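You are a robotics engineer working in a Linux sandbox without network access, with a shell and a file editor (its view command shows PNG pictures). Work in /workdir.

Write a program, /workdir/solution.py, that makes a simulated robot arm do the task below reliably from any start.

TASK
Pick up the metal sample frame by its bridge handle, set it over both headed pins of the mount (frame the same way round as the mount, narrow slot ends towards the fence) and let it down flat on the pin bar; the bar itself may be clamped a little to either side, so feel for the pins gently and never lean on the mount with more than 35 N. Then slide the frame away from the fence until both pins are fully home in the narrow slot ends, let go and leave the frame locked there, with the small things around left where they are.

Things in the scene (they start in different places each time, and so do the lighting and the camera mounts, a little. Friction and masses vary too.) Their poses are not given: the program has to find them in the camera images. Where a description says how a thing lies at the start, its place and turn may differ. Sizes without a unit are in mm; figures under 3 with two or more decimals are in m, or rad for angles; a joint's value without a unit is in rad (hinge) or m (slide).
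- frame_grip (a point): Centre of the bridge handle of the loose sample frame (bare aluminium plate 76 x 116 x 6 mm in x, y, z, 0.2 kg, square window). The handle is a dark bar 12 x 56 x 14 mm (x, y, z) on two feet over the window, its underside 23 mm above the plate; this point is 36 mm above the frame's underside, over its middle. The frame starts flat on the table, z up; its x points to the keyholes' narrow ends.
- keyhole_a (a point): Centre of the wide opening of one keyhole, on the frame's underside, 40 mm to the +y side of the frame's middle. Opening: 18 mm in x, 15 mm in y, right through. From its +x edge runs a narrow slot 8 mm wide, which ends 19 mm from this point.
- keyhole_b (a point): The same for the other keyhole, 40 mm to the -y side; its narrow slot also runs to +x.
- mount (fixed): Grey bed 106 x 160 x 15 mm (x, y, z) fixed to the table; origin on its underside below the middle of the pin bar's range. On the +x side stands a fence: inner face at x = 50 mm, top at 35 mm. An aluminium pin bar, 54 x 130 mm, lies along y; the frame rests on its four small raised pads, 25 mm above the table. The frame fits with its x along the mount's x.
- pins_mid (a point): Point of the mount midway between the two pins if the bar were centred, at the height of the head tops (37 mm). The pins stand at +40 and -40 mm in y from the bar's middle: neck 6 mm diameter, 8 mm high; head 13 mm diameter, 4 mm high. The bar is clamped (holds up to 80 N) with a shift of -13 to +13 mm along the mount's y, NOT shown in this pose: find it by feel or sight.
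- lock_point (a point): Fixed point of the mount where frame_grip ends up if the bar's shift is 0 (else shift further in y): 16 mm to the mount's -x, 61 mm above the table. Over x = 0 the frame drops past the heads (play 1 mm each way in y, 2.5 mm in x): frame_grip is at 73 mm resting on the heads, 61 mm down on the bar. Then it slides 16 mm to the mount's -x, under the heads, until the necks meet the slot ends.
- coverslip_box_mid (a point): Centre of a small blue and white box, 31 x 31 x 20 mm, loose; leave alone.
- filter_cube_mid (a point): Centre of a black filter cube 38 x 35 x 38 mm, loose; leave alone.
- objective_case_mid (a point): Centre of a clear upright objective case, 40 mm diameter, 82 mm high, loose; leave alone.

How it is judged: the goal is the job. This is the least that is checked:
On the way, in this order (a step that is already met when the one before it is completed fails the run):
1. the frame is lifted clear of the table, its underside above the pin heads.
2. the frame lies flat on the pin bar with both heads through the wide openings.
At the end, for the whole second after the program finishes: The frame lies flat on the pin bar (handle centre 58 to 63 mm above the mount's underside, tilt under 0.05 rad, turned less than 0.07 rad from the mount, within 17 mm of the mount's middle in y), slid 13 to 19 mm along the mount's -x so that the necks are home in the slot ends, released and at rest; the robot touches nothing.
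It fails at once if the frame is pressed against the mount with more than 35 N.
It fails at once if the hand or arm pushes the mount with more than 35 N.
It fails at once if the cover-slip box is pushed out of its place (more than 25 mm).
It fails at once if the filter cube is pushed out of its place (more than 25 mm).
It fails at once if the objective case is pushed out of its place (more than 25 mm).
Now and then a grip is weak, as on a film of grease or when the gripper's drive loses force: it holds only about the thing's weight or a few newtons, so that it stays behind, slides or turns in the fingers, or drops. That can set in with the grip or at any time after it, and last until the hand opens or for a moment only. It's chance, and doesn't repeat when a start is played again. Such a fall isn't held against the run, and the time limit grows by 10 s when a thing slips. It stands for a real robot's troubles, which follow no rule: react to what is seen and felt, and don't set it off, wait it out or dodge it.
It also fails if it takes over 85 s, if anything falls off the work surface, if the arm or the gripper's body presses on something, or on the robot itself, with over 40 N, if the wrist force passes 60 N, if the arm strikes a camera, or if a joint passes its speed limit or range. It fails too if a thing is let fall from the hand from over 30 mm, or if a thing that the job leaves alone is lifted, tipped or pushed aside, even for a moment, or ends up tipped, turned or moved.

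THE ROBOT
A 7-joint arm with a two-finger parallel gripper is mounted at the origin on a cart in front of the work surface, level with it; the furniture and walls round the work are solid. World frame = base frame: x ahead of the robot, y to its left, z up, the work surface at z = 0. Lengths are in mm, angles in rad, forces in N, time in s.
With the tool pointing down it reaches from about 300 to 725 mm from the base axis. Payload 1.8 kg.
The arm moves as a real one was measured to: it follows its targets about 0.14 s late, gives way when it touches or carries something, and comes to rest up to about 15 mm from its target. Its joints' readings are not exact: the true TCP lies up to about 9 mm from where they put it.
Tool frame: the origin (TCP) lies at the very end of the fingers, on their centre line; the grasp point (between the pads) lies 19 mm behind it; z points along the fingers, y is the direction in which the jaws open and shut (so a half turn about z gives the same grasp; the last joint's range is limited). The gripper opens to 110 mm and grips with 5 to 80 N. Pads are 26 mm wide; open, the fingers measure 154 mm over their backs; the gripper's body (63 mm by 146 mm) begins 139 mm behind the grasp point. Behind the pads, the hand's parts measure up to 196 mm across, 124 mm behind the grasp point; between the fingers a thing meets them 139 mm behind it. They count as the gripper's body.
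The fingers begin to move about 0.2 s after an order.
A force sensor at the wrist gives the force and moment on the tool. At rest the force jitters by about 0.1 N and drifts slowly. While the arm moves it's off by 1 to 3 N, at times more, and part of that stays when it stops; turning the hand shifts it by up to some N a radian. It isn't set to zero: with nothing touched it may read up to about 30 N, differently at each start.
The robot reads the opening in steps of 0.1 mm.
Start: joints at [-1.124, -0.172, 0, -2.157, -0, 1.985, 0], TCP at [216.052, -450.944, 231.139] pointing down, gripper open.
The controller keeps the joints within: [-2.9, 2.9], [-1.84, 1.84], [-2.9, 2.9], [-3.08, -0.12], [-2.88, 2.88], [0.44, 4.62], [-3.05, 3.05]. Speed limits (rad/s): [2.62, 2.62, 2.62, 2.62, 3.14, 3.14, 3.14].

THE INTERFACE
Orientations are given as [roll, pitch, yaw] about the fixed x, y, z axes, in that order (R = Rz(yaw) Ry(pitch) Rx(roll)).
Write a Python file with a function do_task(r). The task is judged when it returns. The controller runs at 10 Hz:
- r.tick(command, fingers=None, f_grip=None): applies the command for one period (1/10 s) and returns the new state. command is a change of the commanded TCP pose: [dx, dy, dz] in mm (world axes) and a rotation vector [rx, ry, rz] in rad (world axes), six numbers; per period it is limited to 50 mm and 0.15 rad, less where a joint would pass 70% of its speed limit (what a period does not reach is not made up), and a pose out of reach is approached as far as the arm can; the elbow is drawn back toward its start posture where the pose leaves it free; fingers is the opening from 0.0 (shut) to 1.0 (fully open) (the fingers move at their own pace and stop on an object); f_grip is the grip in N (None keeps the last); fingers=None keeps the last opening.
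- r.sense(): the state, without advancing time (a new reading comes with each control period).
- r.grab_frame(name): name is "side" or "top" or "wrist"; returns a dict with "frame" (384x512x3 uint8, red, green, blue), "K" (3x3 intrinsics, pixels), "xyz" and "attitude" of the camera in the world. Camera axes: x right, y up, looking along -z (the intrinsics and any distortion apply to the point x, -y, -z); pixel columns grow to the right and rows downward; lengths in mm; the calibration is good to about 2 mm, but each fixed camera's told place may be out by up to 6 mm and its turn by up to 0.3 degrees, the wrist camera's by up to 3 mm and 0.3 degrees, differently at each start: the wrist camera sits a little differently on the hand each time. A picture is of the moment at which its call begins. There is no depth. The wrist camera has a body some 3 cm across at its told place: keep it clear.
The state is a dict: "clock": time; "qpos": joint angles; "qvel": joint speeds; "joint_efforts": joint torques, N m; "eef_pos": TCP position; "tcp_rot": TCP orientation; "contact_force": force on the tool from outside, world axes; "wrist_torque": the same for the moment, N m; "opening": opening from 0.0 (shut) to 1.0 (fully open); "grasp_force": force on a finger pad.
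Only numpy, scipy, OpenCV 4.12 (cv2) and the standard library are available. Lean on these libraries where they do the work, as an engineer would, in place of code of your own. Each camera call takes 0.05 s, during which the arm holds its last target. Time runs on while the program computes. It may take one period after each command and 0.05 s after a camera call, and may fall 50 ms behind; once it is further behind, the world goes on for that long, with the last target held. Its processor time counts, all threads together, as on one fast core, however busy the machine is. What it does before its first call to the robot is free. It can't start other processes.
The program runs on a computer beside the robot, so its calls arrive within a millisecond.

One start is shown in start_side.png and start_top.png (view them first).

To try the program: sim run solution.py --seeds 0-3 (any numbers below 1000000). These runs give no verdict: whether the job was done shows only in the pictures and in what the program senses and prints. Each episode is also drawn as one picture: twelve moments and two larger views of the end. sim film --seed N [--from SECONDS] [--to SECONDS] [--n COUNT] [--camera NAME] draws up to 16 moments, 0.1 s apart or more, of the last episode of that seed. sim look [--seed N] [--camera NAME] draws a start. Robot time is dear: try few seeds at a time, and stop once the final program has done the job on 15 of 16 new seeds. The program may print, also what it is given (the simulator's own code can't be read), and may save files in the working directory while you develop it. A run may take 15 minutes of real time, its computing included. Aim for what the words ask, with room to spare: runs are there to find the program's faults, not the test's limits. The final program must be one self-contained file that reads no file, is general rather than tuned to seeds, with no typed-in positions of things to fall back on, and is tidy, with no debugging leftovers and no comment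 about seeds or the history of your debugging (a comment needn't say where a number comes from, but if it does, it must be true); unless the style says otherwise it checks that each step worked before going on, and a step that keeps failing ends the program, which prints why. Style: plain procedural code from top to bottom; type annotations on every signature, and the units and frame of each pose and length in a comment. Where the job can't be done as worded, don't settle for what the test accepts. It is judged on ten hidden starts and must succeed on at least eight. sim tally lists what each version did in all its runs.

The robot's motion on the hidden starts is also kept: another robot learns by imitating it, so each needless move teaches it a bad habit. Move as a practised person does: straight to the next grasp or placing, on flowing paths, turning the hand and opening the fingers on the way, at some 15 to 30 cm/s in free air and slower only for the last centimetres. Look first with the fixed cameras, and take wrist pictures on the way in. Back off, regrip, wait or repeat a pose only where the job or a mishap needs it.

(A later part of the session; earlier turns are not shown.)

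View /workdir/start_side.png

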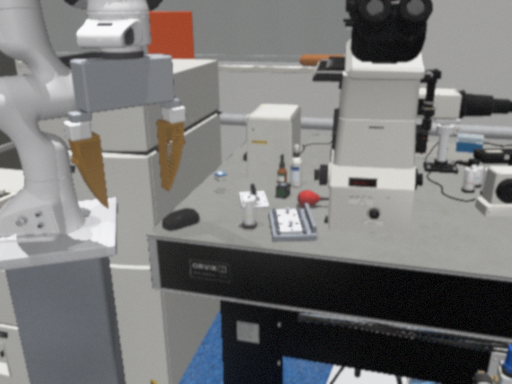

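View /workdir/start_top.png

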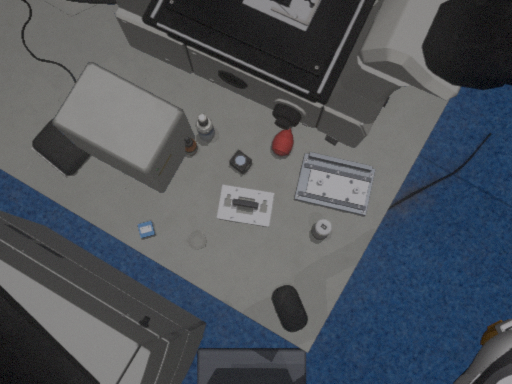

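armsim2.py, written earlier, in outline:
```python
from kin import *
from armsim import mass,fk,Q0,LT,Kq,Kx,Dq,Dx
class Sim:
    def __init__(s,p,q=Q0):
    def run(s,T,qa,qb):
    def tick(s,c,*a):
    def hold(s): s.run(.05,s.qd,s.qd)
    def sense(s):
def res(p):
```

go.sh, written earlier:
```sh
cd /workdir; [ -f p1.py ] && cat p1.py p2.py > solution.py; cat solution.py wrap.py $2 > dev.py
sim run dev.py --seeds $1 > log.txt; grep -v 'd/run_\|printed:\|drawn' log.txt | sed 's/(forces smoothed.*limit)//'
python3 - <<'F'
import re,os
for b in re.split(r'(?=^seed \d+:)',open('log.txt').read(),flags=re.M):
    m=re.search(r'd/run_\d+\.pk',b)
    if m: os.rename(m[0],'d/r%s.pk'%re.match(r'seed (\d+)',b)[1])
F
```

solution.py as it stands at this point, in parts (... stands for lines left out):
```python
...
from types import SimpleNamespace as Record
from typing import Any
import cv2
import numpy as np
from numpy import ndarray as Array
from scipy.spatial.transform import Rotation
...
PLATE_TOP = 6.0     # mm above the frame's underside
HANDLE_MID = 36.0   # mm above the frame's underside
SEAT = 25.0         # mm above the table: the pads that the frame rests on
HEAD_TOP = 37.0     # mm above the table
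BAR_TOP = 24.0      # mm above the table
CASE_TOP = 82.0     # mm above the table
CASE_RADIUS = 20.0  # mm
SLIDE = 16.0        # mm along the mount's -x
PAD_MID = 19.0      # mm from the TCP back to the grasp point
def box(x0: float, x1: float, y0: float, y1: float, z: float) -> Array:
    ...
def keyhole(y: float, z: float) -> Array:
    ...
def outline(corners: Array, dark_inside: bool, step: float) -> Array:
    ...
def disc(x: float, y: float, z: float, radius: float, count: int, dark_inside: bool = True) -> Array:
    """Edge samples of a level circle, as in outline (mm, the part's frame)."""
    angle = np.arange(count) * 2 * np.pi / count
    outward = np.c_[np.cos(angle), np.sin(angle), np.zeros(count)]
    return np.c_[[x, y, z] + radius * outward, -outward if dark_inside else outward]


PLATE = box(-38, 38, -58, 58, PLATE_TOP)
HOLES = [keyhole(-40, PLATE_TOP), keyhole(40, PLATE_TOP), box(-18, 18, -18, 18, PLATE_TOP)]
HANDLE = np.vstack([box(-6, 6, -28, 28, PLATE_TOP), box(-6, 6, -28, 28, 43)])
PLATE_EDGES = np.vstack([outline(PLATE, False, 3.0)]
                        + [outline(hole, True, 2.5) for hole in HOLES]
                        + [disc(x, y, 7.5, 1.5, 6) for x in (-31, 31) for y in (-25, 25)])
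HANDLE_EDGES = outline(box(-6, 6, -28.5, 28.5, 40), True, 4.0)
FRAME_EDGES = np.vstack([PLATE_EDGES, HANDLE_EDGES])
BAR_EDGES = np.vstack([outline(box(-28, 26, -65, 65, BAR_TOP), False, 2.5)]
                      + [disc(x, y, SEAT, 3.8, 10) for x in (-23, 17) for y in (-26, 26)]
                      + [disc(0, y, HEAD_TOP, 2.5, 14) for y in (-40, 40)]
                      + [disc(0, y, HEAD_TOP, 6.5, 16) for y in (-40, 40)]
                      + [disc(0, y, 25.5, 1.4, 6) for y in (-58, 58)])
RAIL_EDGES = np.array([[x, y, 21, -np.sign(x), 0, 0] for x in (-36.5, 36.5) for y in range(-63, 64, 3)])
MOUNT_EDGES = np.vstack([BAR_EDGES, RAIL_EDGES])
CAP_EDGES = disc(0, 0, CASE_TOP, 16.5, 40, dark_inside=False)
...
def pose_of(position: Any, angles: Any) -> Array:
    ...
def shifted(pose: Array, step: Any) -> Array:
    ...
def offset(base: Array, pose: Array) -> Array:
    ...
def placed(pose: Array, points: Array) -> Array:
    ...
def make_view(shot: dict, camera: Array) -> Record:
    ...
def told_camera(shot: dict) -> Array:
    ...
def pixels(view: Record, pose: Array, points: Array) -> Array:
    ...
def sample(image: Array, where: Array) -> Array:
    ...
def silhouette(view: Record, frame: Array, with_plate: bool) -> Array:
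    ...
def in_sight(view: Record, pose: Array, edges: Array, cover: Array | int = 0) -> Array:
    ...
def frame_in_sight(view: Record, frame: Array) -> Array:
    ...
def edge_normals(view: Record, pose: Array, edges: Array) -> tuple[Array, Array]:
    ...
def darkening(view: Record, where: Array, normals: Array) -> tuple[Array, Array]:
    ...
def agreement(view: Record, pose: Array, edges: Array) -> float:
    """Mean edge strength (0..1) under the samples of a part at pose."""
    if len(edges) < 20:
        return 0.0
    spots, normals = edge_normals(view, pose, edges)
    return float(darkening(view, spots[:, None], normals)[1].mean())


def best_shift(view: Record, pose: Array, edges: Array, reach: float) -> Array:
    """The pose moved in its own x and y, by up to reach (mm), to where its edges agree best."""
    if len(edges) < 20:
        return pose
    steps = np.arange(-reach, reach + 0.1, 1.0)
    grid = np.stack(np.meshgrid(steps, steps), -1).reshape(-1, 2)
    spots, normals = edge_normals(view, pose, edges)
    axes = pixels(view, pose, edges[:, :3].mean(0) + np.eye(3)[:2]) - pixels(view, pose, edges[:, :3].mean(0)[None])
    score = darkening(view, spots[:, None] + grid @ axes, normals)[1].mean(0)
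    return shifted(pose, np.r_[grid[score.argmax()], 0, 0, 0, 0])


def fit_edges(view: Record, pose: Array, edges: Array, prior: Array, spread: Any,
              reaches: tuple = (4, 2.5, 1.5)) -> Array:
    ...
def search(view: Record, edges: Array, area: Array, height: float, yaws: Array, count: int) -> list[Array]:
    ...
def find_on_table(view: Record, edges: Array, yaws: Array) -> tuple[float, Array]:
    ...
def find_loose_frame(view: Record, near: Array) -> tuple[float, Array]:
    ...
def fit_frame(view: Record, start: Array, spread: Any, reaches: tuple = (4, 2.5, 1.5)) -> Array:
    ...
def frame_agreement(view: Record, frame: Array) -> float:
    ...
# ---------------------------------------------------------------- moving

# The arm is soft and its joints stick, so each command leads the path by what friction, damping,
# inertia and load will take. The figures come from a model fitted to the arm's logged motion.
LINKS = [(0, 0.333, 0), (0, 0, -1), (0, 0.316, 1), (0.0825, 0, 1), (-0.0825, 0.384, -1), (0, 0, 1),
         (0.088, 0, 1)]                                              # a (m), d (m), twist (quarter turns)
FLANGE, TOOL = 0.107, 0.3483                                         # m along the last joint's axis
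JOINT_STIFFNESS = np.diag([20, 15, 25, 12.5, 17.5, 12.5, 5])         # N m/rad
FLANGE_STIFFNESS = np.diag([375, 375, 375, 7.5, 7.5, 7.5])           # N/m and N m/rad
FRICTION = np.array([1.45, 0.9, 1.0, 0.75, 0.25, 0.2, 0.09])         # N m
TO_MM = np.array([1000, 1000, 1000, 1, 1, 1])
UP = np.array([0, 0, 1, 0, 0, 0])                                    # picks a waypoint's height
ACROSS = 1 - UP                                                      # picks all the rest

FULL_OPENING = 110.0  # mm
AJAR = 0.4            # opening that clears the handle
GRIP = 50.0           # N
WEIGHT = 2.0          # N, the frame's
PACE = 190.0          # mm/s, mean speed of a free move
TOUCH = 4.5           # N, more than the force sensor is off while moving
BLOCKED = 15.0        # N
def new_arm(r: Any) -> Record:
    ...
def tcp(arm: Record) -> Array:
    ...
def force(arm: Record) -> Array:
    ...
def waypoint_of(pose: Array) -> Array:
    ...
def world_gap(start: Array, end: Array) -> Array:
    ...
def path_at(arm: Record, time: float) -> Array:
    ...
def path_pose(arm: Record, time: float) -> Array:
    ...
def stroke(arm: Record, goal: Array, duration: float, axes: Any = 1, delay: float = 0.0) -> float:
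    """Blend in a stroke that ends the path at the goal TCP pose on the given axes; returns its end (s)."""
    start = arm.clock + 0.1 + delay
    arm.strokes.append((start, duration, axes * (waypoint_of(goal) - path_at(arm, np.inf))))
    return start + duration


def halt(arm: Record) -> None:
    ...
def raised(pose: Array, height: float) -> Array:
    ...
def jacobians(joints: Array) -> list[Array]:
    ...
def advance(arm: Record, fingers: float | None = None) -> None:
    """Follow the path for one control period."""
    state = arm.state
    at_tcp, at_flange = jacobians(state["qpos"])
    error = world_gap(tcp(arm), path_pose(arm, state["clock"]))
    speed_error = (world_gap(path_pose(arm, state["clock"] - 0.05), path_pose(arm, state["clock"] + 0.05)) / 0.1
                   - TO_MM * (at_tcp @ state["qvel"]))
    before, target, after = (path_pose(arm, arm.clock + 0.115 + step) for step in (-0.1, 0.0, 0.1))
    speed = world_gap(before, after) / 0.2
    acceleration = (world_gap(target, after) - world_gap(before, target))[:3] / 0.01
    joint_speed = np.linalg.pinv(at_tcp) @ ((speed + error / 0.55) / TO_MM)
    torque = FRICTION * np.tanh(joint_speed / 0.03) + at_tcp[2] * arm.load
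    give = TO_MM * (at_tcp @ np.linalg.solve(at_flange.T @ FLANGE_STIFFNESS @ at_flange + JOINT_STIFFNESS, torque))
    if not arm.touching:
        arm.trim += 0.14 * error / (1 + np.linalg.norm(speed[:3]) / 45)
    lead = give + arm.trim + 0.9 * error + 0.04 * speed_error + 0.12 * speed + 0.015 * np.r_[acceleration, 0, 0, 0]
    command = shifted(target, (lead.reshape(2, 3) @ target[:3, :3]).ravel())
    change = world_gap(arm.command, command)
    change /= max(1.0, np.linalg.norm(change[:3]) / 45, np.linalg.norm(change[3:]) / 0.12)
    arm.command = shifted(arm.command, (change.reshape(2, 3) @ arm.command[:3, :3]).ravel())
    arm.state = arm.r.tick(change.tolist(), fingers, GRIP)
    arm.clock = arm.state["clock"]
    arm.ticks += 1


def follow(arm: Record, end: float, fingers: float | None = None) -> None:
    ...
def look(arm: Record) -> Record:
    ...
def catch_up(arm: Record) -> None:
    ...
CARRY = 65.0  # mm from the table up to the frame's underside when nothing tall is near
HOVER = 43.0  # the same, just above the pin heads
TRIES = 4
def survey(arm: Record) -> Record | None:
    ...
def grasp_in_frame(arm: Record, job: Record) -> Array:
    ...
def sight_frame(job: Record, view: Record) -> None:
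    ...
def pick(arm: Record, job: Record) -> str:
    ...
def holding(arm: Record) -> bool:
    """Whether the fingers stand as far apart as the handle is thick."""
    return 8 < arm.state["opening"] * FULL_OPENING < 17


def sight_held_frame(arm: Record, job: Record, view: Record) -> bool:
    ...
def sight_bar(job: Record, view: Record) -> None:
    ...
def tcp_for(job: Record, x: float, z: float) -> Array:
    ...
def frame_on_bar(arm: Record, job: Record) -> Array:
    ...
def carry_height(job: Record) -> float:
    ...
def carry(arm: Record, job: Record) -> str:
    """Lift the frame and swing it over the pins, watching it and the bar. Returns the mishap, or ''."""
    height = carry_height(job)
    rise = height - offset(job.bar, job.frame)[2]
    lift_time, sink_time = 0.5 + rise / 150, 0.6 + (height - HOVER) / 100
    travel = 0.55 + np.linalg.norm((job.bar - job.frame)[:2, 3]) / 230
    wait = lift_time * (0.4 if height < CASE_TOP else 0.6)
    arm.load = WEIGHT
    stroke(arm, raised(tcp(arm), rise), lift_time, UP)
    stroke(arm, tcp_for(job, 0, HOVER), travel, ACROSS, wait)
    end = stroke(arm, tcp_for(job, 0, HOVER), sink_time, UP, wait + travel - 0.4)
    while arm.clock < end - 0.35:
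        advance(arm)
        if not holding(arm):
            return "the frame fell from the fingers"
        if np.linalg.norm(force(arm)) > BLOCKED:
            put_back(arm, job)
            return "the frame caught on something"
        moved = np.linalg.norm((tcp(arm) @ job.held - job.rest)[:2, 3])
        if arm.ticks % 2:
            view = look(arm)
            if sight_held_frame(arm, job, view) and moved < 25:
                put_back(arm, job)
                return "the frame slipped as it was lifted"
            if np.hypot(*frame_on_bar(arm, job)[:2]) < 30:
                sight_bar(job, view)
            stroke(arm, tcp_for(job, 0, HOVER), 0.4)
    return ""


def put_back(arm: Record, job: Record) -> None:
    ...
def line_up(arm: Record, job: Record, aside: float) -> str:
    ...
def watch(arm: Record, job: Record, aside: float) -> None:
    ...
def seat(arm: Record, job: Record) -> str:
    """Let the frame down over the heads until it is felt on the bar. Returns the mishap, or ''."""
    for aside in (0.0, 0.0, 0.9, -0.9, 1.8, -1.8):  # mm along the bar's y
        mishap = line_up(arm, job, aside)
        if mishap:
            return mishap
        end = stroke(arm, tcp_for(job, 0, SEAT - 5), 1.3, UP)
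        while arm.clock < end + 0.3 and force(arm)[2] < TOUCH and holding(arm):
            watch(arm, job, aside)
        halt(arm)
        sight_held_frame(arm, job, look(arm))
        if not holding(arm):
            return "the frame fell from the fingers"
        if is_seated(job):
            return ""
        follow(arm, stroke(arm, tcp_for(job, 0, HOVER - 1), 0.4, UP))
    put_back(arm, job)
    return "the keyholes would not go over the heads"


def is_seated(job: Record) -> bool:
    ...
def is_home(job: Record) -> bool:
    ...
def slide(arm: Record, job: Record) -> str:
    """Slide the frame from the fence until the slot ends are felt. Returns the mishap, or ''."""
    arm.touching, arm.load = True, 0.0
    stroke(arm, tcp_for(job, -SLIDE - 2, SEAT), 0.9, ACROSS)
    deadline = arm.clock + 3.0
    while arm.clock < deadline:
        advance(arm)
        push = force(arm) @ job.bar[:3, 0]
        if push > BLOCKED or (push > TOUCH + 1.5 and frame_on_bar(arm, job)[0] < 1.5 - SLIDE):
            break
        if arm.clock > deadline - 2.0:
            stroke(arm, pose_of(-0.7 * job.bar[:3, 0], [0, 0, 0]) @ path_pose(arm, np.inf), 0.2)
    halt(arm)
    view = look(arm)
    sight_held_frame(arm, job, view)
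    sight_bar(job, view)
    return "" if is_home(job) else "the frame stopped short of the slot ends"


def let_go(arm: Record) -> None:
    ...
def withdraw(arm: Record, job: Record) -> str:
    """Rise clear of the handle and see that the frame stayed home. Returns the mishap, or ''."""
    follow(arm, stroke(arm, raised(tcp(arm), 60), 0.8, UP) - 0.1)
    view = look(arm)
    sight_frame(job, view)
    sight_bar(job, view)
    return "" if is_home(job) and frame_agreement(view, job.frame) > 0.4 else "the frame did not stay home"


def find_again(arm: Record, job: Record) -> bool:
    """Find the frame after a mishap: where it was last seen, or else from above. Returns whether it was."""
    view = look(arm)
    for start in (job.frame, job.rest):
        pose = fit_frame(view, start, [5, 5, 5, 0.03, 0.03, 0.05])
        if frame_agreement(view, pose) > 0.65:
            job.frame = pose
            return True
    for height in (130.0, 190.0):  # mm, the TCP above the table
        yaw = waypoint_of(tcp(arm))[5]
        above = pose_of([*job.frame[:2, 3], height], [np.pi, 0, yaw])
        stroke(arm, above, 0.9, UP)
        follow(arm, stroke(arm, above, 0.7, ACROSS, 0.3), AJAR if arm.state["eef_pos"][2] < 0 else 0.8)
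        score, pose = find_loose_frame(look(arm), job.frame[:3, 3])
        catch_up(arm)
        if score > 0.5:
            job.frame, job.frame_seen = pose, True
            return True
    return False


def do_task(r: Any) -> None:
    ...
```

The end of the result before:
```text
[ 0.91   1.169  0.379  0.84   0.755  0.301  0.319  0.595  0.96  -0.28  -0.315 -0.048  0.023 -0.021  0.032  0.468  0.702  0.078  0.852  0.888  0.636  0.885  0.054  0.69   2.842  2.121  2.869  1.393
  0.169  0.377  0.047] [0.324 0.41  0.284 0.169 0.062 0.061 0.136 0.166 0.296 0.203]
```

```bash
cd /workdir; cat > tune.py <<'E'
from armsim2 import *
from multiprocessing import Pool
np.set_printoptions(precision=2,suppress=True,linewidth=200)
p=np.load('d/p2.npy')
def mat(x): return Rot.from_euler('xyz',x[3:])
def diff(a,b): return np.r_[a[:3]-b[:3],(mat(a)*mat(b).inv()).as_rotvec()]
def add(a,d): return np.r_[a[:3]+d[:3],(Rot.from_rotvec(d[3:])*mat(a)).as_euler('xyz')]
U=np.r_[1000,1000,1000,1,1,1.]
def sm(u): u=np.clip(u,0,1);return u-np.sin(2*np.pi*u)/(2*np.pi)*.5+.5*(u*u*(3-2*u)-u)
KX=np.diag([350,350,350,10,10,10.]);KQ=np.diag([36,27,44,22,31,22,9.]);FR=np.array([.9,1.15,.4,.85,.75,.3,.3]);DQ=np.array([5.4,5.9,6,4.6,2.1,1.6,.7]);BI=np.array([.3,.95,0,-.3,0,0,0])
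def trial(g,seed,show=False):
    kp,ki,fs,w0,Te,lead,dq,ms,kd,dx,vi=g
    rg=np.random.default_rng(seed);pp=p.copy();pp[:7]*=rg.uniform(.8,1.25,7);pp[22]*=rg.uniform(.9,1.3)
    S=Sim(pp);s=S.sense();cmd=np.r_[s['eef_pos'],np.pi,0,-1.124];I=np.zeros(6)
    sg=rg.choice([-1,1]);A=np.r_[rg.uniform(430,570),sg*rg.uniform(60,150),17,np.pi,0,-1.57+rg.uniform(-.45,.45)];B=np.r_[rg.uniform(440,560),-sg*rg.uniform(30,150),42,np.pi,0,-1.57+rg.uniform(-.25,.25)];O=cmd.copy()
    Z=np.eye(6)[2];H=1-Z;c1=np.r_[rg.normal(0,4,3),0,0,0];c2=np.r_[rg.normal(0,1.5,2),0,0,0,0]
    def path(t):
        t-=.1
        x=O+(A-O)*(H*sm(t/3)+Z*sm((t-1.8)/2.1))+c1*sm((t-2.6)/.5)
        t-=4.3
        return x+(B-A)*H*sm((t-.4)/1.5)+Z*(65*sm(t/.9)-22*sm((t-1.5)/.8)-23*sm((t-2)/1.3))+c2*sm((t-1.7)/.4)
    E=[];k=0;jit=[];lo=0
    while S.t<7.4:
        k+=1
        if S.t>4.55: S.f=np.array([0,0,-2.])
        e=diff(path(S.t),np.r_[s['eef_pos'],s['tcp_rot']]);J=jac(s['qpos'],LT);Jf=jac(s['qpos'],.107);Ji=np.linalg.pinv(J)
        v0=diff(path(S.t+.05),path(S.t-.05))/.1;ev=v0-U*(J@(s['qvel']+rg.normal(0,.003,7)))
        E.append(np.r_[S.t,e[:3],e[3:]*100,ev[:3]])
        if k%2==0 and (2.4<S.t<3.5 or S.t>4.3): S.hold()
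        t=S.t+lead;v=diff(path(t+.1),path(t-.1))/.2;a=(diff(path(t+.1),path(t))-diff(path(t),path(t-.1)))/.01
        w=Ji@((v+e/Te)/U);vq=Ji@(v/U)
        K=Jf.T@KX@Jf+KQ
        off=U*(J@np.linalg.solve(K,fs*FR*np.tanh(w/w0)-BI+dq*DQ*vq+J[:3].T@(ms*a[:3]/1000+dx*v[:3]/1000+[0,0,2*(S.t>4.4)])))
        I+=ki*e/(1+np.linalg.norm(v[:3])/vi);o=I+kp*e+kd*ev;n=add(path(t),o+off);s=S.tick(diff(n,cmd));cmd=n
        jit.append(np.abs(o-lo)[:3].max());lo=o
        if show: print(E[-1],off[:3],I[:3])
    E=np.array(E);a=E[(E[:,0]>3.6)&(E[:,0]<4.4),1:7];b=E[(E[:,0]>6.6)&(E[:,0]<7.4),1:7]
    return np.r_[np.abs(a).max(0),np.abs(b).max(0),np.abs(E[:,7:]).mean(),np.abs(E[:,1:4]).mean()]
def ev(g): return np.mean([trial(g,s) for s in range(8)],0)
def cost(r): return r[:3].sum()*.5+.5*r[3:6].sum()+r[6]+3*r[7]+.3*r[8]+r[9:12].sum()+.3*r[12]+.5*r[13]
if __name__=='__main__':
    mu=np.log([.4,.2,.9,.04,.4,.15,1,5,.03,15,60]);sd=np.array([.6,.4,.2,.5,.5,.2,.2,.4,.7,.5,1]);rg=np.random.default_rng(0);pool=Pool(4)
    for it in range(10):
        G=mu+sd*rg.standard_normal((40,len(mu)));R=pool.map(ev,np.exp(G));o=np.argsort([cost(r) for r in R])[:8]
        mu=G[o].mean(0);sd=.6*sd+.4*G[o].std(0);print(np.exp(mu).round(4).tolist(),R[o[0]],flush=True)
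E
OMP_NUM_THREADS=1 OPENBLAS_NUM_THREADS=1 python3 tune.py
```

```bash
cd /workdir; cat > t3.py <<'E'
import pickle,sys
from solution import *
from scipy.ndimage import gaussian_filter1d as G
np.set_printoptions(precision=2,suppress=True,linewidth=200)
def gaps(v,T,E,reach=3):
    E=in_sight(v,T,E)
    if not len(E): return np.array([]),E
    sp,n=edge_normals(v,T,E);st=np.arange(-reach,reach+.01,.1);al,_=darkening(v,sp[:,None]+st[:,None]*n[:,None],n)
    return st[G(al,4,axis=1).argmax(1)]/np.linalg.norm(pixels(v,T,E[:,:3]+E[:,3:])-sp,axis=1),E
for k in sys.argv[1:]:
  L,P=pickle.load(open(f'd/r{k}.pk','rb'));P=[p for p in P if p.get('ph')=='pick'][-2:]
  for p in P:
    v=make_view(p['shot'],told_camera(p['shot']));T=fit_edges(v,p['frame'],in_sight(v,p['frame'],outline(PLATE,False,2)),p['frame'],[3,3,5,.001,.001,.03]);print('--',k,p['t'],offset(p['frame'],T))
    for n,E in dict(plate=outline(PLATE,False,2),kb=outline(HOLES[0],True,2),win=outline(HOLES[2],True,2),handle=HANDLE_EDGES).items():
        g,E=gaps(v,T,E);print(' ',n,{d:round(float(np.median(g[m])),2) for d,u in dict(px=(1,0),mx=(-1,0),py=(0,1),my=(0,-1)).items() if (m:=E[:,3:5]@u>.9).any()},end='')
    print()
    for d in [(x,y,7.5,1.5) for x in(-31,31) for y in(-25,25)]:
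        g,E=gaps(v,T,disc(*d,24),1.8)
        if len(E)>18: print(' ',d,np.linalg.lstsq(np.c_[E[:,3:5],-np.ones(len(E))],g)[0].round(2),end='')
    print()
E
python3 t3.py 0
```

```text
[0.3698, 0.1767, 0.9144, 0.0346, 0.3718, 0.1586, 0.9782, 3.8586, 0.0375, 13.3322, 57.1396] [1.69 1.5  1.31 0.52 0.47 0.43 1.15 0.91 1.29 0.25 0.16 0.43 7.24 1.64]
[0.4349, 0.2117, 0.9202, 0.0287, 0.3078, 0.1625, 1.0136, 3.1563, 0.0464, 12.4607, 42.1704] [1.26 1.58 1.44 0.39 0.49 0.4  1.   0.68 1.19 0.28 0.17 0.35 6.89 1.47]
[0.4151, 0.2081, 0.9415, 0.0262, 0.2565, 0.1727, 1.0059, 3.0602, 0.0454, 12.1315, 33.9668] [0.8  2.15 1.31 0.44 0.48 0.45 0.92 0.72 1.28 0.27 0.19 0.4  6.75 1.56]
[0.381, 0.1551, 0.9238, 0.0251, 0.2237, 0.1718, 0.9774, 2.8501, 0.0511, 13.1257, 34.3392] [0.78 2.33 1.35 0.45 0.41 0.35 0.79 0.67 1.44 0.22 0.12 0.23 6.89 1.56]
[0.4527, 0.1685, 0.9035, 0.025, 0.2167, 0.1685, 0.9315, 2.8356, 0.0553, 12.9988, 30.7623] [0.63 1.63 1.34 0.46 0.41 0.41 0.79 0.71 1.94 0.26 0.22 0.35 7.35 1.37]
[0.3845, 0.1912, 0.91, 0.0226, 0.2471, 0.1701, 0.9103, 2.8429, 0.0501, 12.9076, 40.1178] [0.67 2.2  1.69 0.43 0.5  0.41 0.94 0.55 0.91 0.25 0.15 0.38 6.99 1.62]
[0.371, 0.2037, 0.9062, 0.0221, 0.265, 0.1726, 0.8921, 3.1376, 0.053, 11.319, 40.8875] [0.79 1.69 1.76 0.41 0.49 0.43 0.89 0.58 1.06 0.24 0.14 0.39 6.96 1.5 ]
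[0.4695, 0.2073, 0.8859, 0.0222, 0.2681, 0.1705, 0.9294, 3.2975, 0.0572, 12.0945, 40.6949] [0.94 1.74 1.28 0.39 0.44 0.41 0.89 0.65 1.18 0.26 0.16 0.33 6.87 1.42]
[0.4475, 0.207, 0.9095, 0.0215, 0.2884, 0.1695, 0.943, 2.8966, 0.0602, 11.2599, 38.8488] [0.74 1.6  1.45 0.4  0.43 0.37 0.91 0.59 1.35 0.24 0.19 0.34 7.02 1.38]
[0.4556, 0.2066, 0.9168, 0.0213, 0.2802, 0.1726, 0.8782, 2.9962, 0.0649, 12.1622, 41.1828] [0.64 1.75 1.48 0.39 0.45 0.4  0.82 0.63 1.1  0.26 0.16 0.35 7.06 1.42]
```

```text
-- 0 3.775 [ 0.04  0.03  0.18  0.   -0.   -0.  ]
  plate {'px': 0.0, 'mx': -0.07, 'py': 0.0, 'my': 0.0}  kb {'px': 0.27, 'mx': 0.07, 'py': -0.07, 'my': 0.48}  win {'px': 0.38, 'mx': 0.35, 'py': -0.17, 'my': 0.51}  handle {'px': -0.43, 'mx': -0.19, 'py': -0.49, 'my': 0.2}
  (-31, -25, 7.5, 1.5) [-0.08 -0.01  0.2 ]  (-31, 25, 7.5, 1.5) [ 0.28 -0.19 -0.26]  (31, -25, 7.5, 1.5) [0.02 0.06 0.1 ]
-- 0 4.025 [ 0.03 -0.03  0.09  0.   -0.   -0.  ]
  plate {'px': -0.06, 'mx': -0.06, 'py': 0.0, 'my': 0.0}  kb {'px': 0.4, 'mx': 0.0, 'py': 0.25, 'my': 0.44}  win {'px': 0.55, 'mx': 0.19, 'py': 0.26, 'my': 0.27}  handle {'px': -0.39, 'mx': -0.45, 'py': -0.72, 'my': -0.24}
  (-31, -25, 7.5, 1.5) [-0.09  0.25  0.12]  (31, -25, 7.5, 1.5) [-0.08  0.22  0.04]
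```

```bash
cd /workdir; cat p1.py p2.py > solution.py; rm p1.py p2.py; python3 - <<'E'
s=open('solution.py').read()
def rep(a,b):
    global s
    assert s.count(a)==1,(s.count(a),a); s=s.replace(a,b)
rep("[outline(hole, True, 2.5) for hole in HOLES]","[inset(outline(hole, True, 2.5), 0.25) for hole in HOLES]  # bright metal bleeds in")
rep("box(-6, 6, -28.5, 28.5, 40)","box(-6.3, 6.3, -29, 28.5, 40)")
rep('''PLATE = box(-38''','''def inset(edges: Array, distance: float) -> Array:
    """The edge samples moved by distance (mm) to their darker side."""
    return np.c_[edges[:, :3] + distance * edges[:, 3:], edges[:, 3:]]


PLATE = box(-38''')
rep('''    if len(edges) < 20:
        return 0.0''','''    if len(edges) < 10:
        return 0.0''')
rep('''    spots, normals = edge_normals(view, pose, edges)
    axes = pixels(view, pose, edges[:, :3].mean(0) + np.eye(3)[:2]) - pixels(view, pose, edges[:, :3].mean(0)[None])
''','''    spots, normals = edge_normals(view, pose, edges[::1 + len(edges) * len(grid) // 150_000])
    middle = edges[:, :3].mean(0, keepdims=True)
    axes = pixels(view, pose, middle + np.eye(3)[:2]) - pixels(view, pose, middle)
''')
a=s.index("JOINT_STIFFNESS =");b=s.index("TO_MM =")
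s=s[:a]+'''JOINT_STIFFNESS = np.diag([36, 27, 44, 22, 31, 22, 9])               # N m/rad
FLANGE_STIFFNESS = np.diag([350, 350, 350, 10, 10, 10])              # N/m and N m/rad
JOINT_DAMPING = np.array([4.9, 5.3, 5.4, 4.1, 1.9, 1.4, 0.6])        # N m s/rad
FRICTION = np.array([0.82, 1.05, 0.36, 0.77, 0.68, 0.27, 0.27])      # N m
SAG = np.array([-0.3, -0.95, 0, 0.3, 0, 0, 0])                       # N m that the arm itself lacks
TCP_MASS, TCP_DAMPING = 3.0, 12.0                                    # kg, N s/m
DELAY = 0.17                                                         # s from a command to its effect
'''+s[b:]
rep("arm.clock + 0.115 + step","arm.clock + DELAY + step")
rep("start = arm.clock + 0.1 + delay","start = arm.clock + DELAY + delay")
a=s.index("    joint_speed = np.linalg.pinv");b=s.index("    command = shifted(target")
s=s[:a]+'''    to_joints = np.linalg.pinv(at_tcp) / TO_MM
    pull = (TCP_MASS * acceleration + TCP_DAMPING * speed[:3]) / 1000 + [0, 0, arm.load]
    torque = (FRICTION * np.tanh(to_joints @ (speed + error / 0.28) / 0.022) + JOINT_DAMPING * (to_joints @ speed)
              + SAG + pull @ at_tcp[:3])
    give = TO_MM * (at_tcp @ np.linalg.solve(at_flange.T @ FLANGE_STIFFNESS @ at_flange + JOINT_STIFFNESS, torque))
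    if not arm.touching:
        arm.trim += 0.2 * error / (1 + np.linalg.norm(speed[:3]) / 40)
    lead = give + arm.trim + 0.45 * error + 0.055 * speed_error
'''+s[b:]
rep("return 8 < arm","return 6 < arm")
rep("tcp_for(job, 0, SEAT - 5), 1.3","tcp_for(job, 0, SEAT - 7), 1.4")
rep('''            stroke(arm, tcp_for(job, 0, HOVER), 0.4)
''','''            stroke(arm, tcp_for(job, 0, HOVER), 0.4)
        if frame_on_bar(arm, job)[2] > HOVER:
            arm.force_zero += 0.3 * force(arm)
''')
rep("tcp_for(job, -SLIDE - 2, SEAT), 0.9","tcp_for(job, -SLIDE - 9, SEAT), 1.1")
rep("push > TOUCH + 1.5 and","push > TOUCH and")
rep("deadline - 2.0:","deadline - 1.9:")
rep("-0.7 * job.bar[:3, 0]","-1.5 * job.bar[:3, 0]")
rep("frame_agreement(view, job.frame) > 0.4 else","frame_agreement(view, job.frame) > 0.3 else")
rep(", AJAR if arm.state[\"eef_pos\"][2] < 0 else 0.8)",", 0.8)")
open('solution.py','w').write(s)
E
bash go.sh 1-4; python3 show.py 1 2.2 16
```

View /workdir/a.png

```text
seed 1: ran (11.3 s, 0.4 s of it while the program computed)
  peaks : {'wrist_N': 7.21, 'joint_speed': 0.37}
    The frame is locked on the mount.
    survey@0.5 pick@4.2 carry@6.4 line_up@6.4 seat@7.5 slide@8.7 let_go@9.0 withdraw@9.9
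    final [-16.14, -0.039, 26.998, 0.003, -0.011, 0.002]
seed 2: ran (12.12 s, 0.33 s of it while the program computed)
  peaks : {'wrist_N': 6.66, 'joint_speed': 0.24}
    The frame is locked on the mount.
    survey@0.5 pick@5.1 carry@7.4 line_up@7.5 seat@8.5 slide@9.6 let_go@9.9 withdraw@10.8
    final [-16.122, -0.36, 26.854, -0.002, -0.006, -0.002]
seed 3: ran (11.77 s, 0.28 s of it while the program computed)
  peaks : {'wrist_N': 7.59, 'joint_speed': 0.31}
    The frame is locked on the mount.
    survey@0.4 pick@4.4 carry@6.5 line_up@6.9 seat@8.1 slide@9.2 let_go@9.5 withdraw@10.5
    final [-17.37, 0.055, 26.182, 0.002, -0.011, 0.006]
seed 4: ran (13.0 s, 0.3 s of it while the program computed)
  peaks : {'wrist_N': 7.27, 'joint_speed': 0.25}
    The frame is locked on the mount.
    survey@0.5 pick@5.1 carry@7.5 line_up@8.2 seat@9.3 slide@10.5 let_go@10.8 withdraw@11.7
    final [-16.245, -0.815, 27.091, -0.002, -0.009, -0.001]
4 run
2.29 pick  [ 442.4 -177.8  156.8] e [-0.8  1.0  1.3] F [ 1.2 -0.3  2.0] rel [   2.6 -285.7  156.8 -232.9  209.9   -0.6] o44.0 g0
2.39 pick  [ 457.2 -162.5  147.0] e [-1.1 -1.7  2.0] F [-0.6 -0.5  1.2] rel [  13.7 -267.6  147.0  229.3 -214.5    1.0] o44.0 g0
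2.49 pick  [ 470.4 -147.9  135.2] e [-0.7 -2.5  1.9] F [-0.1  0.1 -0.9] rel [  23.3 -250.4  135.2  225.7 -218.2    1.1] o44.0 g0
2.64 pick  [ 483.8 -130.3  116.4] e [-2.0 -2.6  2.0] F [-0.3 -0.5  0.3] rel [  17.4 -225.7  112.0  222.1 -222.1    0.4] o44.0 g0
2.74 pick  [ 491.3 -124.2  103.5] e [-1.5 -4.6  2.3] F [-2.1 -1.6  1.2] rel [  23.3 -218.0   99.1  219.6 -224.4    1.4] o44.0 g0
2.89 pick  [ 502.8 -114.3   85.9] e [ 0.2 -0.1  3.3] F [-0.4  1.3 -1.0] rel [  32.4 -205.9   81.6 -217.8  226.3   -1.1] o44.0 g0
2.99 pick  [ 508.5 -113.1   75.0] e [-0.4  1.7  3.4] F [-0.4 -0.1 -0.8] rel [  37.7 -203.5   70.6 -217.4  226.8   -0.7] o44.0 g0
3.14 pick  [ 513.0 -117.9   57.3] e [-1.0 -0.5  1.0] F [ 0.3 -1.0 -0.3] rel [  43.1 -207.1   52.9 -216.9  227.3   -0.1] o44.0 g0
3.24 pick  [ 514.6 -121.1   46.4] e [ 0.1 -3.4 -0.3] F [ 0.2 -0.3 -1.8] rel [  45.4 -209.9   42.0 -216.6  227.2   -0.6] o44.0 g0
3.39 pick  [ 515.5 -119.2   34.3] e [ 1.2 -1.6 -0.5] F [ 0.4 -0.9 -0.7] rel [  45.9 -207.9   29.9 -216.6  227.0   -0.8] o44.0 g0
3.49 pick  [ 515.5 -116.9   29.1] e [ 1.3  0.6  0.2] F [ 0.3 -0.2 -1.1] rel [  45.3 -205.6   24.8 -216.5  226.8   -1.0] o44.0 g0
3.59 pick  [ 514.9 -116.7   25.2] e [ 0.7  0.8  0.4] F [ 0.1  0.2 -1.4] rel [  44.6 -205.6   20.8 -216.4  226.8   -1.2] o44.0 g0
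3.69 pick  [ 513.7 -118.3   22.8] e [-0.3 -0.8  0.4] F [-0.4 -0.5 -1.1] rel [  43.9 -207.4   18.4 -216.2  227.2   -1.3] o44.0 g0
3.79 pick  [ 513.2 -119.8   22.1] e [-0.9 -2.2  0.7] F [ 0.5 -0.2 -0.3] rel [  43.7 -208.9   17.7 -216.1  227.5   -1.4] o44.0 g0
3.89 pick  [ 513.0 -119.6   21.8] e [-0.9 -2.0  0.4] F [ 0.0 -0.3 -0.4] rel [  43.5 -208.8   17.5 -216.3  227.4   -1.5] o44.0 g0
3.99 pick  [ 513.3 -118.5   21.6] e [-0.7 -0.9  0.2] F [-0.3  0.0 -0.4] rel [  43.5 -207.6   17.2 -216.4  227.4   -1.5] o44.0 g0
4.09 pick  [ 513.7 -117.4   21.5] e [-0.3  0.2  0.1] F [ 0.2  0.3 -0.6] rel [  43.7 -206.5   17.1 -216.2  227.2   -1.2] o18.1 g0
4.19 pick  [ 513.1 -117.2   21.2] e [-0.9  0.3 -0.2] F [-1.8  1.2  3.9] rel [  43.1 -206.5   16.8 -216.3  227.2   -1.0] o9.5 g50
4.34 carry [ 513.2 -117.3   21.3] e [-0.8  0.3 -0.1] F [-0.5  0.7 -0.3] rel [  46.4 -206.7   -0.1   -0.3   -1.2   -4.6] o9.5 g50
4.49 carry [ 513.4 -117.3   21.5] e [-0.6  0.2 -0.7] F [ 0.0  0.3 -3.4] rel [  46.6 -206.7    0.2   -0.2   -1.2   -4.7] o9.5 g50
4.59 carry [ 513.9 -117.6   23.7] e [-0.1 -0.1 -2.2] F [ 0.4 -0.5 -3.5] rel [  47.2 -206.8    2.4    0.2   -1.4   -4.7] o9.5 g50
4.74 carry [ 513.1 -119.1   33.0] e [-0.9 -1.5 -5.0] F [ 1.0 -0.8 -4.0] rel [  46.8 -208.4   11.7    0.2   -1.3   -4.7] o9.5 g50
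4.84 carry [ 512.4 -116.8   43.9] e [-1.6  0.2 -5.5] F [ 0.4 -0.7 -3.8] rel [  45.5 -206.4   22.5    0.2   -0.8   -5.0] o9.5 g50
4.99 carry [ 513.5 -107.8   63.5] e [-0.5  2.3 -3.6] F [-0.4 -1.7 -1.9] rel [  44.6 -197.3   42.1    0.3   -1.0   -4.7] o9.5 g50
5.09 carry [513.2 -97.2  74.6] e [-0.8  2.7 -2.1] F [-0.5 -0.9 -2.1] rel [  42.0 -187.0   53.2    0.5   -0.9   -4.3] o9.5 g50
5.24 carry [513.5 -77.2  85.3] e [-0.3 -1.1  0.4] F [ 0.6 -0.4 -2.7] rel [  38.0 -167.4   63.9    0.4   -1.0   -3.9] o9.5 g50
5.34 carry [514.6 -58.0  87.2] e [ 0.8 -2.8  0.8] F [-0.7 -2.5 -1.2] rel [  34.8 -148.4   65.8    0.2   -1.2   -3.6] o9.5 g50
5.49 carry [514.3 -20.8  85.9] e [ 0.6 -1.8 -0.4] F [ 1.0  0.4 -1.4] rel [  26.3 -112.2   64.5    0.2   -0.8   -2.6] o9.5 g50
5.59 carry [ 513.9    5.0   85.4] e [ 0.2 -1.1 -1.0] F [ 1.1  1.7 -1.7] rel [ 20.2 -87.1  64.0   0.3  -0.6  -2.2] o9.5 g50
5.74 carry [ 512.4   39.9   85.5] e [-1.2 -1.2 -0.8] F [-0.7  1.7 -1.0] rel [ 11.1 -53.3  64.2   0.3  -0.6  -1.3] o9.5 g50
5.84 carry [ 511.1   58.2   86.3] e [-2.5 -2.3 -0.1] F [-0.1  0.1  0.1] rel [  5.7 -35.8  64.9   0.2  -0.4  -0.9] o9.5 g50
5.99 carry [ 512.9   79.9   86.6] e [-0.6 -1.6  1.4] F [-1.2 -0.4  0.5] rel [  2.7 -14.2  65.3   0.0  -0.4  -0.2] o9.5 g50
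6.09 carry [ 513.9   88.9   84.1] e [ 0.4 -0.8  1.4] F [ 0.9  1.0  0.6] rel [ 1.6 -5.2 62.7 -0.1 -0.4  0.1] o9.5 g50
6.24 carry [ 513.1   96.2   77.1] e [-0.3  1.9  0.6] F [-0.4  0.8  0.2] rel [ 0.7 -0.6 55.8  0.0 -0.0  0.2] o9.5 g50
6.34 carry [ 514.0   96.8   72.6] e [ 0.6  2.4  0.7] F [-0.5 -0.2 -0.9] rel [ 1.5  0.2 51.3  0.3 -0.0  0.2] o9.5 g50
6.49 seat  [ 514.8   94.6   66.5] e [ 1.7 -0.9 -0.0] F [ 0.8 -1.2 -0.6] rel [ 2.7 -2.5 45.5  0.3 -0.1 -0.3] o9.5 g50
6.59 seat  [ 514.1   94.4   64.2] e [ 1.4 -2.1 -0.5] F [ 0.6 -1.0 -0.4] rel [ 2.0 -2.8 43.3  0.2  0.1 -0.3] o9.5 g50
6.74 seat  [ 512.9   97.7   63.6] e [ 0.3  0.5  0.1] F [ 0.4 -1.1  0.8] rel [  0.4   0.2  43.0   0.1   0.2   0.1] o9.5 g50
6.84 seat  [ 513.0   99.4   63.1] e [ 0.3  1.9  1.0] F [ 0.3  0.3 -0.1] rel [ 0.0  1.9 42.6  0.1 -0.0  0.3] o9.5 g50
6.99 seat  [ 513.1   97.8   60.3] e [ 0.5  0.1  1.2] F [ 0.5 -0.5  0.3] rel [ 0.7  0.4 40.3  0.1 -0.1 -0.2] o9.5 g50
7.09 seat  [ 513.3   96.1   57.1] e [ 0.8 -1.5  0.6] F [ 0.4 -0.8  0.2] rel [ 1.3 -1.2 37.1  0.1 -0.1 -0.5] o9.5 g50
7.24 seat  [ 513.3   96.9   52.0] e [ 0.9 -0.7 -0.1] F [ 0.4 -1.1 -0.4] rel [ 1.2 -0.6 32.4  0.1  0.0 -0.2] o9.5 g50
7.34 seat  [ 513.3   98.5   48.9] e [ 1.0  0.9 -0.1] F [-0.1 -0.4  0.3] rel [  0.8   1.0  29.3   0.2   0.0   0.1] o9.5 g50
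7.49 seat  [ 513.3   98.9   46.4] e [ 0.9  1.2  1.7] F [-2.2 -0.1  6.8] rel [ 0.8  1.5 27.2  0.2 -0.0  0.1] o9.5 g50
7.64 slide [ 513.2   98.9   46.3] e [-0.0  0.0 -0.0] F [-2.8 -0.7  7.8] rel [ 0.8  1.5 27.1  0.1 -0.1  0.1] o9.5 g50
7.74 slide [ 513.2   98.9   46.4] e [-0.1  0.0 -0.0] F [-1.7 -0.5  6.2] rel [ 0.7  1.5 27.2  0.0 -0.1  0.2] o9.5 g50
7.84 slide [ 512.9   98.9   46.3] e [ 0.3 -0.1 -0.1] F [ 0.7  0.1  3.5] rel [ 0.5  1.4 27.1 -0.1 -0.1  0.2] o9.5 g50
7.94 slide [ 512.8   99.0   46.3] e [ 1.7 -0.3 -0.1] F [ 2.0 -0.9  3.4] rel [ 0.3  1.4 27.1 -0.0 -0.2  0.1] o9.5 g50
8.04 slide [ 512.3   99.1   46.2] e [ 3.7 -0.5 -0.2] F [ 2.4 -1.1  2.8] rel [-0.1  1.5 27.0  0.1 -0.5 -0.1] o9.5 g50
8.14 slide [ 509.8   99.6   46.2] e [ 4.5 -0.6 -0.2] F [ 2.7 -1.0  3.1] rel [-2.7  1.4 27.0  0.2 -0.6 -0.1] o9.5 g50
8.24 slide [ 505.4  100.6   46.2] e [ 4.0 -0.2 -0.2] F [ 1.8 -0.6  2.0] rel [-7.2  1.4 27.0  0.1 -0.4  0.0] o9.5 g50
8.34 slide [ 502.0  100.5   46.2] e [ 4.7 -1.0 -0.2] F [ 3.5 -1.6  3.4] rel [-10.5   0.6  27.0   0.0  -0.7   0.1] o9.5 g50
8.44 slide [ 498.0  101.1   46.2] e [ 4.3 -0.9 -0.2] F [ 1.7 -0.8  2.1] rel [-14.6   0.3  27.0   0.0  -0.6   0.1] o9.5 g50
8.54 slide [ 496.1  101.7   46.3] e [ 5.3 -0.8 -0.1] F [ 4.2 -0.7 -0.2] rel [-16.5   0.5  27.1   0.1  -0.8   0.2] o9.5 g50
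8.64 slide [ 496.0  101.7   46.3] e [ 7.1 -1.2 -0.1] F [ 5.0 -0.9  0.1] rel [-16.5   0.5  27.1   0.1  -1.1   0.2] o9.5 g50
8.79 let_g [ 496.2  101.6   46.3] e [ 0.3 -0.1  0.0] F [ 3.2 -0.1  0.6] rel [-16.3   0.4  26.7   0.1  -1.2   0.4] o9.5 g50
8.89 let_g [ 496.4  101.3   46.3] e [ 0.5 -0.4  0.0] F [ 1.4 -0.5  0.4] rel [-16.0   0.0  26.7   0.1  -1.2   0.4] o9.5 g50
8.99 let_g [ 496.5  101.0   46.3] e [ 0.5 -0.7 -0.0] F [ 0.6 -0.5  2.9] rel [-15.9  -0.2  26.7   0.0  -1.2   0.3] o33.6 g0
9.09 withd [ 496.5  100.8   46.2] e [ 0.5 -0.9 -0.0] F [ 0.6 -0.6  2.7] rel [-15.9  -0.4  26.6  -0.0  -1.3   0.3] o42.7 g0
9.19 withd [ 496.5  100.8   46.3] e [ 0.5 -0.9 -0.1] F [ 0.6 -0.6  2.7] rel [-15.8  -0.4  26.7  -0.0  -1.3   0.3] o43.9 g0
9.29 withd [ 496.4  100.7   48.1] e [ 0.4 -1.0 -1.0] F [ 0.6  0.2  1.9] rel [-16.0  -0.5  28.5  -0.1  -1.2   0.3] o44.0 g0
9.39 withd [ 496.2  100.7   53.9] e [ 0.2 -1.0 -2.3] F [-0.0 -0.6  1.0] rel [-16.2  -0.6  34.3  -0.2  -0.9   0.2] o44.0 g0
9.49 withd [ 496.3  100.6   64.1] e [ 0.3 -1.1 -3.1] F [ 0.2 -0.0  1.1] rel [-16.1  -0.7  44.5  -0.2  -0.7   0.2] o44.0 g0
9.59 withd [ 496.1  100.4   77.2] e [ 0.1 -1.3 -3.0] F [ 0.3 -0.1  3.3] rel [-16.2  -0.9  57.6  -0.3  -0.7   0.2] o44.0 g0
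9.69 withd [ 495.7  100.5   90.3] e [-0.3 -1.2 -2.0] F [ 1.6 -0.5  3.7] rel [-16.6  -0.9  70.7  -0.3  -0.8   0.2] o44.0 g0
9.79 withd [ 495.4  100.7  100.5] e [-0.6 -1.0 -0.6] F [ 0.5 -1.4  4.7] rel [-16.9  -0.8  80.9  -0.3  -1.0   0.2] o44.0 g0
9.89 withd [ 495.6  100.7  106.0] e [-0.4 -1.0  0.5] F [ 0.6 -0.9  3.6] rel [-16.7  -0.7  86.4  -0.2  -1.4   0.2] o44.0 g0
pic 2.49 fr 0.83->0.83 [-0.0 -0.1  0.4 -0.5 -0.1 -0.1] bar False 0.00/0 0.00 [ 516.5   93.7    4.4] held [ 0.0  0.0  0.0]
pic 2.74 fr 0.82->0.82 [ 0.0  0.0  0.1 -0.0 -0.2  0.0] bar False 0.00/0 0.00 [ 516.5   93.7    4.4] held [ 0.0  0.0  0.0]
pic 2.99 fr 0.84->0.84 [ 0.0  0.0 -0.1  0.1 -0.1 -0.1] bar False 0.00/0 0.00 [ 516.5   93.7    4.4] held [ 0.0  0.0  0.0]
pic 3.24 fr 0.79->0.79 [-0.0  0.0 -0.0  0.0 -0.0 -0.0] bar False 0.00/0 0.00 [ 516.5   93.7    4.4] held [ 0.0  0.0  0.0]
pic 4.19 fr 0.83->0.83 [ 0.0  0.1  0.3  1.3 -0.0 -0.0] bar False 0.00/0 0.00 [ 516.5   93.7    4.4] held [ 0.0 -3.2 17.0]
pic 4.34 fr 0.84->0.83 [ 0.0  0.2  0.3  1.6  0.0 -0.1] bar False 0.00/0 0.00 [ 516.5   93.7    4.4] held [ 0.0 -3.2 17.0]
pic 4.59 fr 0.82->0.83 [-0.0  0.2  0.5  2.3  0.0 -0.0] bar False 0.00/0 0.00 [ 516.5   93.7    4.4] held [ 0.0 -3.2 17.0]
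pic 4.84 fr 0.82->0.83 [-0.0  0.2  0.5  1.8  0.0 -0.0] bar False 0.00/0 0.00 [ 516.5   93.7    4.4] held [ 0.0 -3.2 17.0]
pic 5.09 fr 0.83->0.83 [ 0.0  0.2  0.6  2.3  0.1 -0.0] bar False 0.00/3 0.29 [ 516.5   93.7    4.4] held [ 0.0 -3.2 17.0]
pic 5.34 fr 0.83->0.83 [ 0.0  0.2  0.7  2.3  0.1 -0.0] bar False 0.00/4 0.00 [ 516.5   93.7    4.4] held [ 0.0 -3.2 17.0]
pic 5.59 fr 0.84->0.84 [ 0.0  0.1  0.4  1.2  0.1 -0.0] bar False 0.00/9 0.00 [ 516.5   93.7    4.4] held [ 0.0 -3.2 17.0]
pic 5.84 fr 0.83->0.84 [-0.0  0.2  0.4  2.3  0.1  0.1] bar False 0.00/9 0.00 [ 516.5   93.7    4.4] held [ 0.0 -3.2 17.0]
pic 6.09 fr 0.76->0.76 [ 0.1  0.0  0.4  1.0  0.0  0.0] bar True 0.79/15 0.75 [ 515.6   96.3    4.3] held [ 0.0 -3.2 17.0]
pic 6.34 fr 0.73->0.72 [ 0.0  0.0  0.5  2.0  0.1 -0.0] bar True 0.80/37 0.73 [ 515.7   96.9    4.0] held [ 0.0 -3.2 17.0]
pic 6.59 fr 0.71->0.71 [ 0.0  0.1  0.8  2.3  0.1 -0.1] bar True 0.74/35 0.82 [ 515.6   96.9    3.6] held [ 0.0 -3.2 17.0]
pic 6.84 fr 0.72->0.71 [ 0.0  0.1  0.6  2.1  0.1 -0.0] bar True 0.82/38 0.72 [ 515.4   96.9    3.0] held [ 0.0 -3.2 17.0]
pic 7.09 fr 0.71->0.72 [ 0.0 -0.0  0.1 -0.5  0.1 -0.0] bar True 0.74/37 0.78 [ 515.3   97.1    2.6] held [ 0.0 -3.2 17.0]
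pic 7.34 fr 0.70->0.70 [-0.0  0.1 -0.1 -0.1  0.0  0.0] bar True 0.82/36 0.83 [ 515.2   97.0    2.2] held [ 0.0 -3.2 17.0]
pic 7.49 fr 0.69->0.69 [-0.0  0.1  0.3  0.9  0.0 -0.0] bar True 0.80/36 0.82 [ 515.2   97.0    2.2] held [ 0.0 -3.2 17.0]
pic 8.64 fr 0.55->0.55 [ 0.1  0.1 -0.6 -0.2  0.1  0.1] bar True 0.84/25 0.87 [ 515.3   97.1    2.6] held [ 0.0 -3.2 17.0]
pic 9.89 fr 0.56->0.55 [-0.1  0.1 -0.5  1.0  0.0 -0.1] bar True 0.79/39 0.84 [ 515.9   97.4    2.4] held [ 0.0 -3.2 17.0]
```

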